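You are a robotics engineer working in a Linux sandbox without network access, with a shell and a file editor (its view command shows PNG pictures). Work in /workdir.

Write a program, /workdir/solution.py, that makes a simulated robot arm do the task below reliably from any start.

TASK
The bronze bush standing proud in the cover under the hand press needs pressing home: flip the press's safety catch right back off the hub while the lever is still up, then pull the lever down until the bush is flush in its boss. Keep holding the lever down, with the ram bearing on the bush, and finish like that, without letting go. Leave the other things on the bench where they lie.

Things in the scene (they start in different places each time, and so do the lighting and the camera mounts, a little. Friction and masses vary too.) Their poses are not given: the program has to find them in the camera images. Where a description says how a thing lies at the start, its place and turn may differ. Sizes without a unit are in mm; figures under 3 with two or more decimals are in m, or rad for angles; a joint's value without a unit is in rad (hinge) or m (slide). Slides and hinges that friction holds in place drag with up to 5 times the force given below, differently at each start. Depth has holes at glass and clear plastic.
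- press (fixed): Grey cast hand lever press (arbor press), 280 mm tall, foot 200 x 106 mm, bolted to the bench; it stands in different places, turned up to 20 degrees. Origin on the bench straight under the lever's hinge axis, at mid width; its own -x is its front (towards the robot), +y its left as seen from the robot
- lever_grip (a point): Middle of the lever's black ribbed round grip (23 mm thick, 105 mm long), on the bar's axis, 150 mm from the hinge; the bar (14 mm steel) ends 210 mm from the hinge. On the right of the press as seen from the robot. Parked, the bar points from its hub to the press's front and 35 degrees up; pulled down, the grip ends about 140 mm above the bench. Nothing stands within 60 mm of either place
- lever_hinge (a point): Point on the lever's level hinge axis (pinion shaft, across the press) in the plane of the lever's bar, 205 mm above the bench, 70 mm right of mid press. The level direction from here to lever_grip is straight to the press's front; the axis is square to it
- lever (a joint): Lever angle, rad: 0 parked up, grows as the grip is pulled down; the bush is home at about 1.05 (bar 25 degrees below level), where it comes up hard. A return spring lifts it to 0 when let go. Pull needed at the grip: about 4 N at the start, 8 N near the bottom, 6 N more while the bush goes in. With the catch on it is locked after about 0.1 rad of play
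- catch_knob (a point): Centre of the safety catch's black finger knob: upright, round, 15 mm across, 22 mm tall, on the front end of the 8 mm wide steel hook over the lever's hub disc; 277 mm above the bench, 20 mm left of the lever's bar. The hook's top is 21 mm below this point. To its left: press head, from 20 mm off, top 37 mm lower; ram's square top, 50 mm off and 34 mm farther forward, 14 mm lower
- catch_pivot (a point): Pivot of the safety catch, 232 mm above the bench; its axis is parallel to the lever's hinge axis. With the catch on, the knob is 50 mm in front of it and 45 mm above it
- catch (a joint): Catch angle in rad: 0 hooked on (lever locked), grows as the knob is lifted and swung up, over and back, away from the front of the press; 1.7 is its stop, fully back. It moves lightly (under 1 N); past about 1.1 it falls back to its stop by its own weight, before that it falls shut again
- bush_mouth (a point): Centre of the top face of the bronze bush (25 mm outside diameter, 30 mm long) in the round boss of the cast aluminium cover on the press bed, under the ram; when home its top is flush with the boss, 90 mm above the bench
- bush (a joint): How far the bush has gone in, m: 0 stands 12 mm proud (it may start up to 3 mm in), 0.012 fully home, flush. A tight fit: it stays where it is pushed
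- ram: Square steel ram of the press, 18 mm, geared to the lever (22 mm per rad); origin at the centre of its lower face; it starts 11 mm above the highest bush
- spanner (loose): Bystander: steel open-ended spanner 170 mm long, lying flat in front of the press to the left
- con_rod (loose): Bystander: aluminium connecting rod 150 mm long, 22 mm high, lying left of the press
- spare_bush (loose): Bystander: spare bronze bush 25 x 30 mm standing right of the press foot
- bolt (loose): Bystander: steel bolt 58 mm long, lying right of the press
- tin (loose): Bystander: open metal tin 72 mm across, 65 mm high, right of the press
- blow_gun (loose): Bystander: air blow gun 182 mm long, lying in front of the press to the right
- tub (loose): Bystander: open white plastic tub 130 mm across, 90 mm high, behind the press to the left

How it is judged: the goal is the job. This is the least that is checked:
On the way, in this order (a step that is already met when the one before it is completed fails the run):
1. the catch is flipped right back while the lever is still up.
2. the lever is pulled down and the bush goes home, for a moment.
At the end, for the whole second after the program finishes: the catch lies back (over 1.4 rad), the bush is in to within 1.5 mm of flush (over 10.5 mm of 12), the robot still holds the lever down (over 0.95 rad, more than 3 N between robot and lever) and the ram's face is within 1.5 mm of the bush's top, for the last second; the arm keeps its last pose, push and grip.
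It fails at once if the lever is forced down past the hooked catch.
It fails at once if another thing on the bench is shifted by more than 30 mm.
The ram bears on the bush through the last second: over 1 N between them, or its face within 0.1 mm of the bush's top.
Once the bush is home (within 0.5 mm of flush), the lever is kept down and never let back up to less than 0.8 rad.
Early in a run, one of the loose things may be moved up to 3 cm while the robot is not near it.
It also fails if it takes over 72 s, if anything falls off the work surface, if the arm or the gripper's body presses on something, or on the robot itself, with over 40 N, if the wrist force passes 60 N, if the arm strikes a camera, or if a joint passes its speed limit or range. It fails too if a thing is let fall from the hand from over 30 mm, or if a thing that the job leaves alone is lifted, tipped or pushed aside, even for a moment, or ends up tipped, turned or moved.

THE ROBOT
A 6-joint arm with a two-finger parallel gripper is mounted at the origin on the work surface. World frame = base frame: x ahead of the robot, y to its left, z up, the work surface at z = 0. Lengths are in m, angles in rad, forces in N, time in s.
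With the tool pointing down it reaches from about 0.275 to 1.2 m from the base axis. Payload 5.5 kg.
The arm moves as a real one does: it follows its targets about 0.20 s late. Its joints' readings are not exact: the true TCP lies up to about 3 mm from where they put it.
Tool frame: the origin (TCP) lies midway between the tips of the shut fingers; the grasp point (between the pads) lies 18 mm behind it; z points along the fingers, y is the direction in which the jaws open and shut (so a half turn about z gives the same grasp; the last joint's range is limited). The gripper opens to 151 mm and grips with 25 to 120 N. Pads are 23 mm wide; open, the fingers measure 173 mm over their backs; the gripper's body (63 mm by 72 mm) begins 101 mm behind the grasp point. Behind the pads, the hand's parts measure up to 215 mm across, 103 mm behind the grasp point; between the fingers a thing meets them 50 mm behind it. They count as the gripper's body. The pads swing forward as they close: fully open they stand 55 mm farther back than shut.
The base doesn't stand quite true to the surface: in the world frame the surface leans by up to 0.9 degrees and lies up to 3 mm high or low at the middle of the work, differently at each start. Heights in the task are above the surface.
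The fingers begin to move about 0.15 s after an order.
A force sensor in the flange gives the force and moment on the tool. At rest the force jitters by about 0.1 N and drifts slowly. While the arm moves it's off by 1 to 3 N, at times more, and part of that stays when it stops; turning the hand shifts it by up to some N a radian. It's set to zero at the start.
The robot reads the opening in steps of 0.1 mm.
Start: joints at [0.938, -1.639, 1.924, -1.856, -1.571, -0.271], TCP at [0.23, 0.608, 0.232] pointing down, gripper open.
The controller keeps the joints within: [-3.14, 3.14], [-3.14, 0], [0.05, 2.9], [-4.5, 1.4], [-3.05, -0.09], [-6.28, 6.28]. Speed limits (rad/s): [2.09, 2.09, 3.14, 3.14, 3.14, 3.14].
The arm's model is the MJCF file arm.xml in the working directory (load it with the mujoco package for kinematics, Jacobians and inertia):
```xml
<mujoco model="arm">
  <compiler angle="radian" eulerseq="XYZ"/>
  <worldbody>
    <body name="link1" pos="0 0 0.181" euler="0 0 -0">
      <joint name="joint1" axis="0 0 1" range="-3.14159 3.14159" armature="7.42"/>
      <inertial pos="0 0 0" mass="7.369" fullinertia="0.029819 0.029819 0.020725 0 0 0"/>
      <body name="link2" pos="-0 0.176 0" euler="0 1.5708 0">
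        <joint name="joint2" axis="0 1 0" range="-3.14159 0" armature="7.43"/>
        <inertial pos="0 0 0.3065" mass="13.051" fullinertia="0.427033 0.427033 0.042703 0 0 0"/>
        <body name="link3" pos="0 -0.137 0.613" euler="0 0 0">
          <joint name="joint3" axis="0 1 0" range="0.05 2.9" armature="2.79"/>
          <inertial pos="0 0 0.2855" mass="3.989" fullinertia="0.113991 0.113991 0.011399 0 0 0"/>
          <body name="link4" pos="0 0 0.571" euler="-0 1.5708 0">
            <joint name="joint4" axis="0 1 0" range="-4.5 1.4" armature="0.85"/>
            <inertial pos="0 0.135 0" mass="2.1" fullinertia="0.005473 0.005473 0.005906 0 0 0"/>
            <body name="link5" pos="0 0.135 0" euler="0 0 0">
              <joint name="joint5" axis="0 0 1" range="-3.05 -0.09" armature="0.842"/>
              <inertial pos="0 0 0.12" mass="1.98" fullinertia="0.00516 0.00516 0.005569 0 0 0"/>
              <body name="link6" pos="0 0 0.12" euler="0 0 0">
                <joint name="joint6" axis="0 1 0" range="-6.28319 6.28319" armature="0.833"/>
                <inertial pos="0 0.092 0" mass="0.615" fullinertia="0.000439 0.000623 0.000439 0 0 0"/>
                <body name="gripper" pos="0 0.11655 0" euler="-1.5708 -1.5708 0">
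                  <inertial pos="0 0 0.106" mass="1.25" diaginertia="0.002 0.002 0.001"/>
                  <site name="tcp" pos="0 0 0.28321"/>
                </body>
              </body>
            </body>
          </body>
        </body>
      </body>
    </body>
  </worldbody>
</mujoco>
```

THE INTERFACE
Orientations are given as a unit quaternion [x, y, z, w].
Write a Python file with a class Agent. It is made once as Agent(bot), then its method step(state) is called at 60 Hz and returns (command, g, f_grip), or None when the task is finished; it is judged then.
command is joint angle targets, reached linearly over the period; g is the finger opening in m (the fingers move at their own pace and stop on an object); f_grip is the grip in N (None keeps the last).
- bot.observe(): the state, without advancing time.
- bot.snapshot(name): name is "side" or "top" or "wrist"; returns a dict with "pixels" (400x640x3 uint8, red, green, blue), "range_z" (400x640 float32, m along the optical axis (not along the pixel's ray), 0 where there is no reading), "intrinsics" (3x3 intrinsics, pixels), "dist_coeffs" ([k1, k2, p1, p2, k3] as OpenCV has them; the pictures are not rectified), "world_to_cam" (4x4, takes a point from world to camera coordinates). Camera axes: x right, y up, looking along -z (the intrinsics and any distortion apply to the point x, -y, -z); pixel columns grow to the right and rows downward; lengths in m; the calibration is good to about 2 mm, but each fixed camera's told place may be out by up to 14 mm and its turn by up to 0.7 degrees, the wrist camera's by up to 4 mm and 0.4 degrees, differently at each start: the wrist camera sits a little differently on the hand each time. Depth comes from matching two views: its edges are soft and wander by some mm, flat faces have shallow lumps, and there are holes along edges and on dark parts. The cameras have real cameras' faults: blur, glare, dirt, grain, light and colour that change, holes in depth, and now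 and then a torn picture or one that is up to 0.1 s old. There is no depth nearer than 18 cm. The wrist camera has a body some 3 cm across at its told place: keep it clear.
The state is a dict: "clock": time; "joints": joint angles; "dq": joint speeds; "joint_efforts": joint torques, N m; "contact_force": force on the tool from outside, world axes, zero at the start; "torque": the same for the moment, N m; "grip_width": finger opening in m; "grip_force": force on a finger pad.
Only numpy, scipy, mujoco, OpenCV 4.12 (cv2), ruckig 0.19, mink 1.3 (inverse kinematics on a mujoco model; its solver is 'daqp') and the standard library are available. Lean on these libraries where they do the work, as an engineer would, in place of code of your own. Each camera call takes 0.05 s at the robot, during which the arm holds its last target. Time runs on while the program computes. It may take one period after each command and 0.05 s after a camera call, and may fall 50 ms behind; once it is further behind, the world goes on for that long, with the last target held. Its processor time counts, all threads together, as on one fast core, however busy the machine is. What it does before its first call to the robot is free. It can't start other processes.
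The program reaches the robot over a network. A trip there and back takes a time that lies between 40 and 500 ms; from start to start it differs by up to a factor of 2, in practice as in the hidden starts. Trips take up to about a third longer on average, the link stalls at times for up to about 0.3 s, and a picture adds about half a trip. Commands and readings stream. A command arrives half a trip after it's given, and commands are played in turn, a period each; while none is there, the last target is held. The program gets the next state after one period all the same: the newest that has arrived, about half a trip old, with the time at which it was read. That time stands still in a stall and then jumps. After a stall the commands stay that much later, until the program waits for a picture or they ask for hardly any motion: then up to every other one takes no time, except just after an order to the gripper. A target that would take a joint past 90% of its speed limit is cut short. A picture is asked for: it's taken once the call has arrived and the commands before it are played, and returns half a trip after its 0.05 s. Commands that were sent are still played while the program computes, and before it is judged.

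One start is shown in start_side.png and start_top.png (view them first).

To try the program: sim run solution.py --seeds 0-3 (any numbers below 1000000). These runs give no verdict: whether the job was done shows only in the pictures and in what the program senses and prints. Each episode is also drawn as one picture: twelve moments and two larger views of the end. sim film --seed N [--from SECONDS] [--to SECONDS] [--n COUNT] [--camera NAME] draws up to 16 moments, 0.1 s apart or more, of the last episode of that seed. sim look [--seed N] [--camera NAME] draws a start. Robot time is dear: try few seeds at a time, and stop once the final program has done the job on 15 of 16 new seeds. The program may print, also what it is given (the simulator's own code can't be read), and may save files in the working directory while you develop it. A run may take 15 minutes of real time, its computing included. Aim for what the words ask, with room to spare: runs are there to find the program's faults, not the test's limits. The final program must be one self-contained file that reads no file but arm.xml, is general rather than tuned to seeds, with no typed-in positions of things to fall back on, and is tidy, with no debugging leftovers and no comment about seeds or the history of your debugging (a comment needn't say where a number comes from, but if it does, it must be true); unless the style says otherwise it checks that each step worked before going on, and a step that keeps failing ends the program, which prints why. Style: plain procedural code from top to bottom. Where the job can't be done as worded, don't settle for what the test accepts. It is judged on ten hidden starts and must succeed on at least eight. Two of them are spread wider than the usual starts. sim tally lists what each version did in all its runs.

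View /workdir/start_side.png

View /workdir/start_top.png

```bash
cd /workdir; ls -la; cat arm.xml | head -5; sim --help; sim run --help; sim look --help; sim film --help; nproc
```

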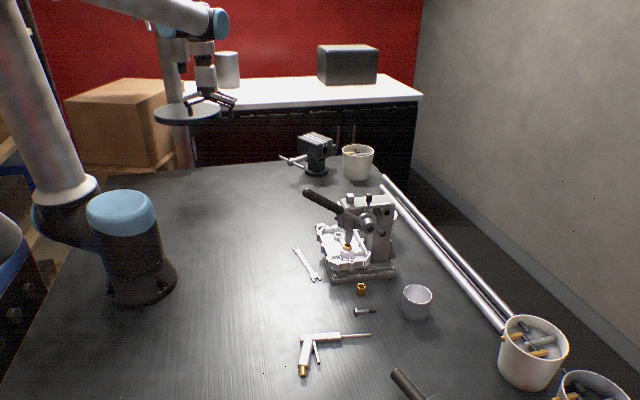

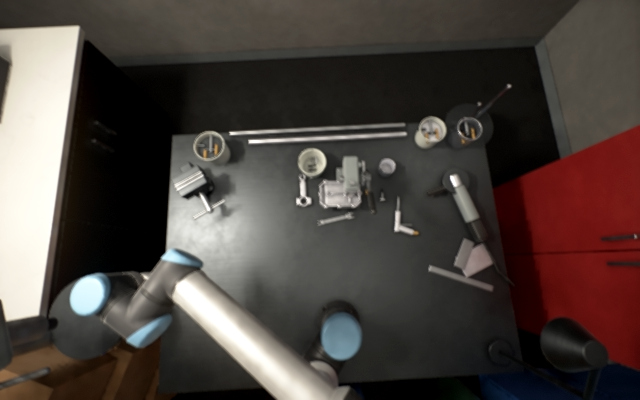

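```text
total 704
drwxr-xr-x  3 agent agent   4096 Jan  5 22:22 .
drwxr-xr-x 23 root  root    4096 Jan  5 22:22 ..
-rw-r--r--  1 agent agent   1917 Jan  1  1970 arm.xml
drwxr-xr-x  2 agent agent   4096 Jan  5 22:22 pics
-rw-r--r--  1 agent agent 441300 Jan  1  1970 start_side.png
-rw-r--r--  1 agent agent 258106 Jan  1  1970 start_top.png
<mujoco model="arm">
  <compiler angle="radian" eulerseq="XYZ"/>
  <worldbody>
    <body name="link1" pos="0 0 0.181" euler="0 0 -0">
      <joint name="joint1" axis="0 0 1" range="-3.14159 3.14159" armature="7.42"/>
usage: sim [-h] {run,look,film,tally} ...

positional arguments:
  {run,look,film,tally}

options:
  -h, --help            show this help message and exit
usage: sim run [-h] [--seeds SEEDS] [--film] program

positional arguments:
  program

options:
  -h, --help     show this help message and exit
  --seeds SEEDS
  --film
usage: sim look [-h] [--seed SEED] [--camera CAMERA]

options:
  -h, --help       show this help message and exit
  --seed SEED
  --camera CAMERA
usage: sim film [-h] [--seed SEED] [--from START] [--to STOP] [--n N]
                [--camera CAMERA]

options:
  -h, --help       show this help message and exit
  --seed SEED
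  --from START
  --to STOP
  --n N
  --camera CAMERA
4
```

```bash
cd /workdir; mkdir -p d; cat > e0.py <<'E'
import numpy as np, pickle, time
class Agent:
    def __init__(s,bot):
        s.bot=bot
    def step(s,st):
        d={n:s.bot.snapshot(n) for n in ('side','top','wrist')}
        d['st']=st
        pickle.dump(d,open('d/e0_%d.pkl'%(time.time()*1000%1e8),'wb'))
        np.set_printoptions(precision=4,suppress=True)
        print(st)
        for n in ('side','top','wrist'):
            print(n,d[n]['intrinsics'],d[n]['dist_coeffs'],np.linalg.inv(d[n]['world_to_cam']),list(d[n]))
        print(s.bot.observe())
        return None
E
sim run e0.py --seeds 0-1; ls d pics; sim look --seed 2 --camera wrist;  sim look --seed 3
```

```text
seed 0: ran (2.49 s)
  peaks (forces smoothed over 0.04 s; joint_speed as a share of its limit): {'wrist_N': 0.04, 'joint_speed': 0.0}
  printed:
    {'clock': 0.0, 'joints': array([ 0.938 , -1.6387,  1.9242, -1.8563, -1.5708, -0.271 ]), 'dq': array([ 0.0007, -0.0005, -0.0022,  0.    , -0.0021, -0.0001]), 'joint_efforts': array([  0.0049, -40.7533, -47.1155,  -4.5024,  -0.0216,   0.0014]), 'contact_force': array([0., 0., 0.]), 'torque': array([-0.0001, -0.0008,  0.0005]), 'grip_force': 0.0, 'grip_width': 0.150849}
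    side [[385.0167   0.     322.5444]
     [  0.     385.1333 201.2722]
     [  0.       0.       1.    ]] [ 0.0059 -0.0444 -0.0001 -0.0001  0.03  ] [[ 0.9577  0.1599 -0.2391  0.2506]
     [-0.2869  0.468  -0.8359 -0.9567]
     [-0.0218  0.8692  0.4941  0.7502]
     [ 0.      0.      0.      1.    ]] ['pixels', 'range_z', 'intrinsics', 'dist_coeffs', 'world_to_cam']
    top [[290.1      0.     326.8833]
     [  0.     290.1    200.4667]
     [  0.       0.       1.    ]] [0. 0. 0. 0. 0.] [[ 0.016   0.9787 -0.2048  0.2774]
     [-0.9999  0.0145 -0.0086 -0.0007]
     [-0.0054  0.2049  0.9788  1.3959]
     [ 0.      0.      0.      1.    ]] ['pixels', 'range_z', 'intrinsics', 'dist_coeffs', 'world_to_cam']
    wrist [[196.9867   0.     323.12  ]
     [  0.     196.5533 203.2667]
     [  0.       0.       1.    ]] [0. 0. 0. 0. 0.] [[ 0.9354  0.3312  0.1238  0.2472]
     [-0.3535  0.8763  0.3274  0.7024]
     [-0.     -0.35    0.9368  0.4552]
     [ 0.      0.      0.      1.    ]] ['pixels', 'range_z', 'intrinsics', 'dist_coeffs', 'world_to_cam']
    {'clock': 1.0583, 'joints': array([ 0.938 , -1.6387,  1.9242, -1.8563, -1.5708, -0.271 ]), 'dq': array([-0.0022, -0.0003, -0.0005, -0.0004,  0.0006,  0.0004]), 'joint_efforts': array([  0.0077, -40.7624, -47.1235,  -4.5012,  -0.0239,  -0.0007]), 'contact_force': array([-0.2025, -0.0698, -0.1463]), 'torque': array([-0.0052, -0.0011, -0.0008]), 'grip_force': 0.0, 'grip_width': 0.150849}
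seed 1: ran (2.33 s)
  peaks (forces smoothed over 0.04 s; joint_speed as a share of its limit): {'wrist_N': 0.03, 'joint_speed': 0.0}
  printed:
    {'clock': 0.0, 'joints': array([ 0.938 , -1.6387,  1.9242, -1.8563, -1.5708, -0.271 ]), 'dq': array([-0.0004,  0.0005, -0.001 , -0.0003,  0.0021,  0.001 ]), 'joint_efforts': array([ -0.6703, -39.5403, -47.3394,  -4.5475,  -0.0313,   0.0033]), 'contact_force': array([0., 0., 0.]), 'torque': array([0.0091, 0.006 , 0.0034]), 'grip_force': 0.0, 'grip_width': 0.150849}
    side [[385.0167   0.     322.5444]
     [  0.     385.1333 201.2722]
     [  0.       0.       1.    ]] [ 0.0059 -0.0444 -0.0001 -0.0001  0.03  ] [[ 0.9666  0.1447 -0.2115  0.2765]
     [-0.2554  0.4761 -0.8415 -0.9532]
     [-0.0211  0.8674  0.4972  0.7562]
     [ 0.      0.      0.      1.    ]] ['pixels', 'range_z', 'intrinsics', 'dist_coeffs', 'world_to_cam']
    top [[290.1      0.     326.8833]
     [  0.     290.1    200.4667]
     [  0.       0.       1.    ]] [0. 0. 0. 0. 0.] [[-0.1089  0.9738 -0.1994  0.2835]
     [-0.994  -0.1075  0.0176  0.0358]
     [-0.0043  0.2002  0.9798  1.3718]
     [ 0.      0.      0.      1.    ]] ['pixels', 'range_z', 'intrinsics', 'dist_coeffs', 'world_to_cam']
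    wrist [[196.9867   0.     323.12  ]
     [  0.     196.5533 203.2667]
     [  0.       0.       1.    ]] [0. 0. 0. 0. 0.] [[ 0.9354  0.3312  0.1238  0.2472]
     [-0.3535  0.8763  0.3274  0.7024]
     [-0.     -0.35    0.9368  0.4552]
     [ 0.      0.      0.      1.    ]] ['pixels', 'range_z', 'intrinsics', 'dist_coeffs', 'world_to_cam']
    {'clock': 0.9417, 'joints': array([ 0.938 , -1.6387,  1.9242, -1.8563, -1.5708, -0.271 ]), 'dq': array([-0.0008, -0.0006,  0.0002,  0.0002, -0.001 ,  0.0004]), 'joint_efforts': array([ -0.6809, -39.5502, -47.3422,  -4.5387,  -0.0309,   0.0044]), 'contact_force': array([0.0501, 0.2406, 0.0278]), 'torque': array([0.006 , 0.0003, 0.0038]), 'grip_force': 0.0, 'grip_width': 0.150849}
2 run
d:
e0_87760324.pkl
e0_87760477.pkl

pics:
picture: /workdir/pics/look_1.png
picture: /workdir/pics/look_2.png
```

View /workdir/pics/look_1.png

View /workdir/pics/look_2.png

```bash
cd /workdir; cat > u.py <<'E'
import numpy as np, cv2, pickle, glob, mujoco
np.set_printoptions(precision=4,suppress=True,linewidth=150)
def cloud(s):
    z=s['range_z'];v,u=np.mgrid[:400,:640]
    n=cv2.undistortPoints(np.stack([u,v],-1).reshape(-1,1,2).astype(np.float32),s['intrinsics'],np.array(s['dist_coeffs'])).reshape(400,640,2)
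    p=np.stack([n[...,0]*z,-n[...,1]*z,-z],-1);T=np.linalg.inv(s['world_to_cam'])
    P=p@T[:3,:3].T+T[:3,3];P[z==0]=np.nan
    return P
def hm(P,lo=0,hi=.3):
    h=cv2.applyColorMap((np.clip((np.nan_to_num(P[...,2])-lo)/(hi-lo),0,1)*255).astype(np.uint8),cv2.COLORMAP_TURBO);h[np.isnan(P[...,2])]=0;return h
m=mujoco.MjModel.from_xml_path('arm.xml');dd=mujoco.MjData(m)
def fk(q):
    dd.qpos[:]=q;mujoco.mj_kinematics(m,dd);T=np.eye(4);T[:3,:3]=dd.site_xmat[0].reshape(3,3);T[:3,3]=dd.site_xpos[0];return T
E
python -c "
from u import *
rows=[]
for f in sorted(glob.glob('d/e0*')):
    d=pickle.load(open(f,'rb'))
    T=fk(d['st']['joints']);print(T);print(np.linalg.inv(T)@np.linalg.inv(d['wrist']['world_to_cam']))
    r=[]
    for n,(x,y) in (('side',(280,160)),('top',(280,120))):
        for im in (d[n]['pixels'][...,::-1],hm(cloud(d[n]))):
            r.append(cv2.resize(im[y:y+140,x:x+140],None,fx=3,fy=3,interpolation=0))
    rows.append(np.hstack(r))
cv2.imwrite('a.png',np.vstack(rows))
"; python -c "import matplotlib"
```

View /workdir/a.png

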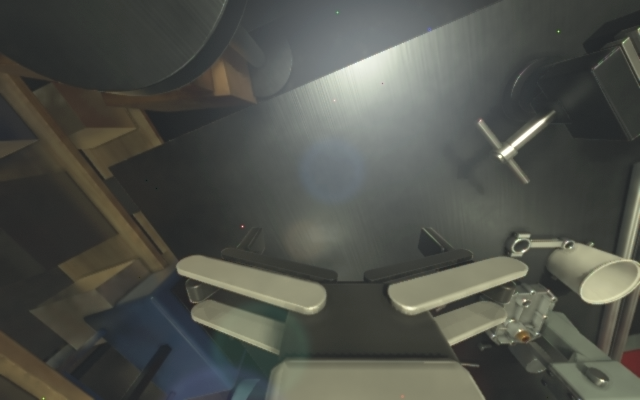

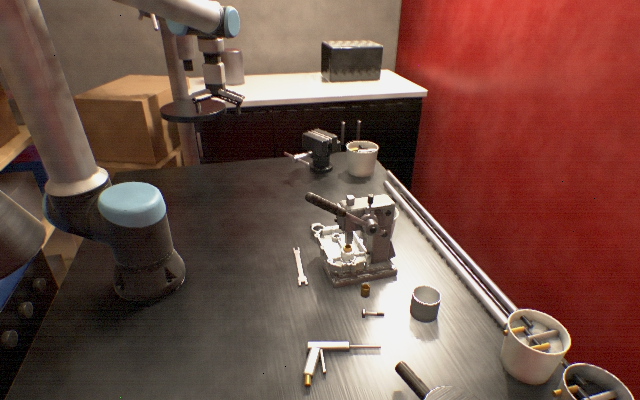

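```text
[[ 0.354   0.9353  0.      0.2301]
 [ 0.9353 -0.354  -0.      0.6079]
 [-0.      0.     -1.      0.232 ]
 [ 0.      0.      0.      1.    ]]
[[ 0.0004  0.9368  0.35    0.0944]
 [ 1.     -0.0004 -0.0001 -0.0174]
 [ 0.      0.35   -0.9368 -0.2232]
 [ 0.      0.      0.      1.    ]]
[[ 0.3539  0.9353 -0.      0.2301]
 [ 0.9353 -0.3539 -0.      0.6079]
 [-0.      0.     -1.      0.232 ]
 [ 0.      0.      0.      1.    ]]
[[ 0.0004  0.9368  0.35    0.0944]
 [ 1.     -0.0004 -0.0001 -0.0174]
 [ 0.      0.35   -0.9368 -0.2232]
 [ 0.      0.      0.      1.    ]]
Traceback (most recent call last):
  File "<string>", line 1, in <module>
    import matplotlib
ModuleNotFoundError: No module named 'matplotlib'
```

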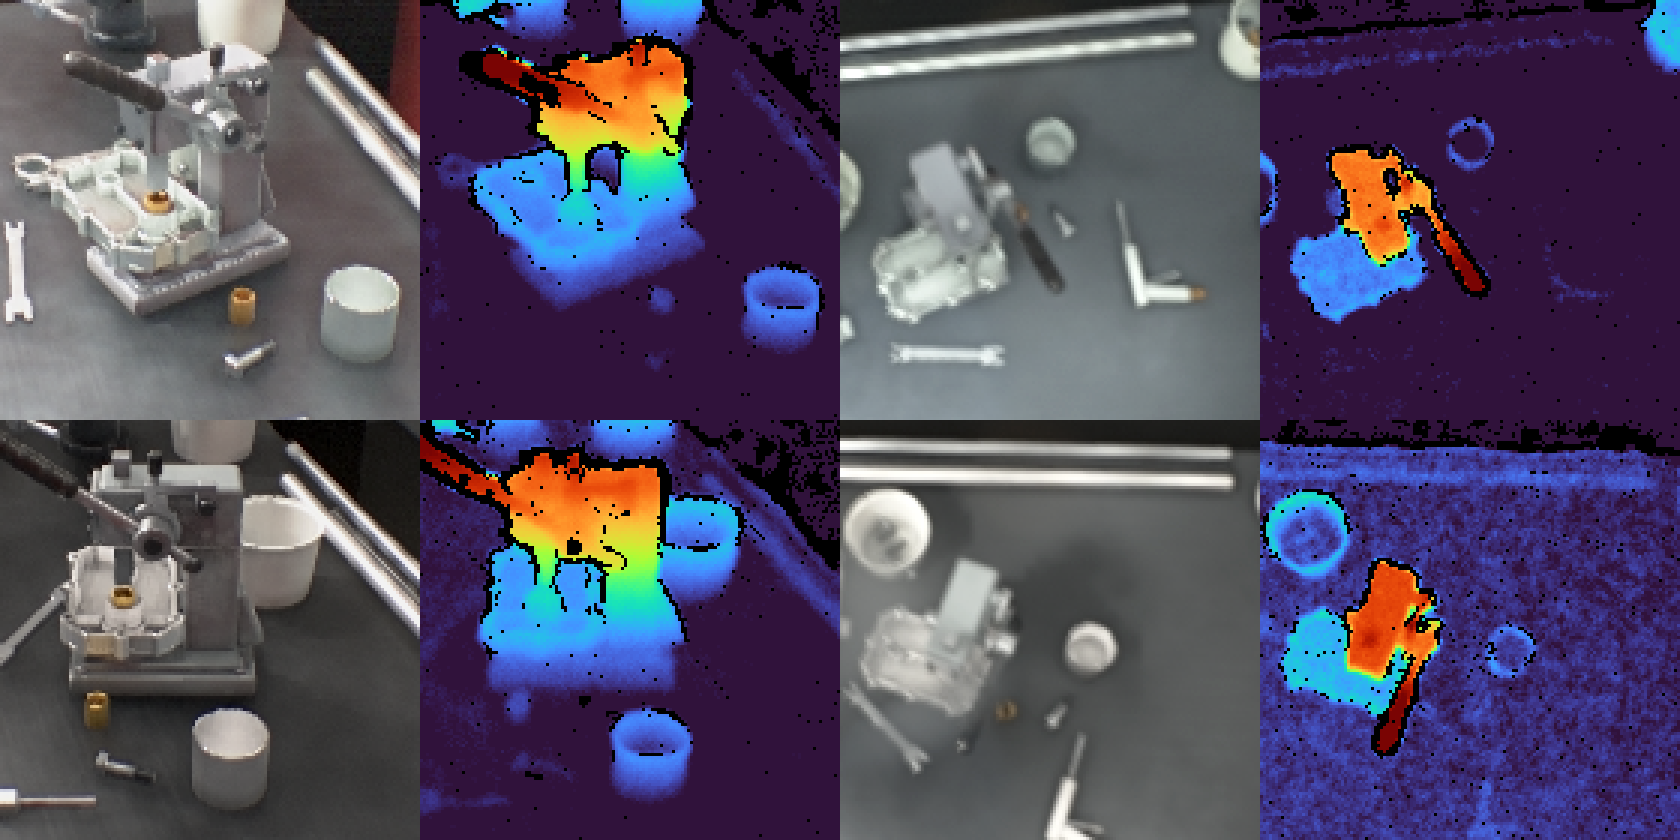

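```bash
cd /workdir; cat > e1.py <<'E'
import numpy as np, pickle, time, cv2, mujoco
from scipy.spatial.transform import Rotation as Rot
exec(open('u.py').read())
def ik(T,q):
    q=q.copy();jp=np.zeros((3,6));jr=np.zeros((3,6))
    for i in range(100):
        C=fk(q);mujoco.mj_comPos(m,dd);mujoco.mj_jacSite(m,dd,jp,jr,0)
        e=np.r_[T[:3,3]-C[:3,3],Rot.from_matrix(T[:3,:3]@C[:3,:3].T).as_rotvec()]
        if np.abs(e).max()<1e-6:break
        s=np.linalg.solve(np.vstack([jp,jr]),e);q+=s*min(1,.3/np.abs(s).max())
    return q
def pose(p,yaw,tilt=0):
    T=np.eye(4);T[:3,:3]=Rot.from_euler('ZY',[yaw,tilt]).as_matrix()@np.diag([1,-1,-1]);T[:3,3]=p;return T
class Agent:
    def __init__(s,bot):
        s.bot=bot;s.g=s.run()
    def step(s,st):
        s.st=st;return next(s.g,None)
    def mv(s,q,g):
        n=int(60*max(1,np.abs(q-s.q).max()*1.3));q0=s.q
        for i in range(1,n+1):
            t=i/n;yield q0+(q-q0)*t**3*(10-15*t+6*t*t),g,25
        s.q=q
        for i in range(40):yield q,g,25
    def run(s):
        s.q=s.st['joints'].copy()
        out=[s.bot.snapshot('top'),s.bot.snapshot('side')]
        P=cloud(out[0]).reshape(-1,3);P=P[(P[:,2]>.19)&(P[:,2]<.35)&(P[:,0]>.4)&(P[:,0]<1)&(abs(P[:,1])<.35)]
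        c=P.mean(0);print(c)
        for dx,dy,z,yaw,tilt,g in [(-.09,0,.37,0,0,.15),(-.18,0,.37,0,0,0),(-.1,0,.37,0,.4,.15),(0,.11,.32,-1.57,0,.15),(0,-.12,.25,1.57,-1.0,.15),(.09,0,.32,3.1,0,.15),(.09,0,.32,3.1,0,0)]:
            if z<.3 or yaw>3:
                yield from s.mv(ik(pose([c[0],c[1]-.1,.42],1.5,0),s.q),g) if (g>0) else ()
            yield from s.mv(ik(pose([c[0]+dx,c[1]+dy,z],yaw,tilt),s.q),g)
            w=s.bot.snapshot('wrist');w['st']=s.bot.observe();w['q']=s.q;out.append(w);print(w['st']['clock'],w['st']['contact_force'],w['st']['joints']-s.q,w['st']['grip_width'])
        out.append(s.bot.snapshot('side'))
        pickle.dump(out,open('d/e1_%d.pkl'%(time.time()*1000%1e8),'wb'))
E
sim run e1.py --seeds 0; python -c "
from u import *
d=pickle.load(open(sorted(glob.glob('d/e1*'))[-1],'rb'))
r=[np.hstack([s['pixels'][...,::-1],hm(cloud(s),0.1,.33)]) for s in d[2:]]
cv2.imwrite('a.png',np.vstack(r[:4]));cv2.imwrite('b.png',np.vstack(r[4:]))"
```

View /workdir/a.png

View /workdir/b.png

```text
seed 0: ran (26.63 s)
  peaks (forces smoothed over 0.04 s; joint_speed as a share of its limit): {'wrist_N': 3.14, 'joint_speed': 0.67}
  printed:
    [0.5568 0.0273 0.2525]
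    3.3667 [ 4.8156 -4.7303  0.0247] [-0. -0. -0. -0. -0. -0.] 0.149961
    5.425 [ 4.7383 -4.8529 -0.1405] [ 0. -0. -0. -0. -0.  0.] 0.0
    7.525 [ 3.6793 -4.6411 -2.3984] [-0. -0. -0. -0.  0. -0.] 0.149961
    10.8167 [ -0.22   -11.6199  -0.103 ] [-0. -0.  0. -0. -0. -0.] 0.149961
    18.025 [-2.2794 -1.7735  5.3046] [ 0. -0. -0. -0. -0.  0.] 0.149961
    22.725 [-7.276  -6.7001 -0.2231] [-0. -0.  0. -0. -0.  0.] 0.149961
    24.825 [-7.1025 -6.4442 -0.0672] [-0.  0.  0. -0. -0.  0.] 0.0
seed 0 drawn, picture: /workdir/pics/film_3_0.png
1 run
```

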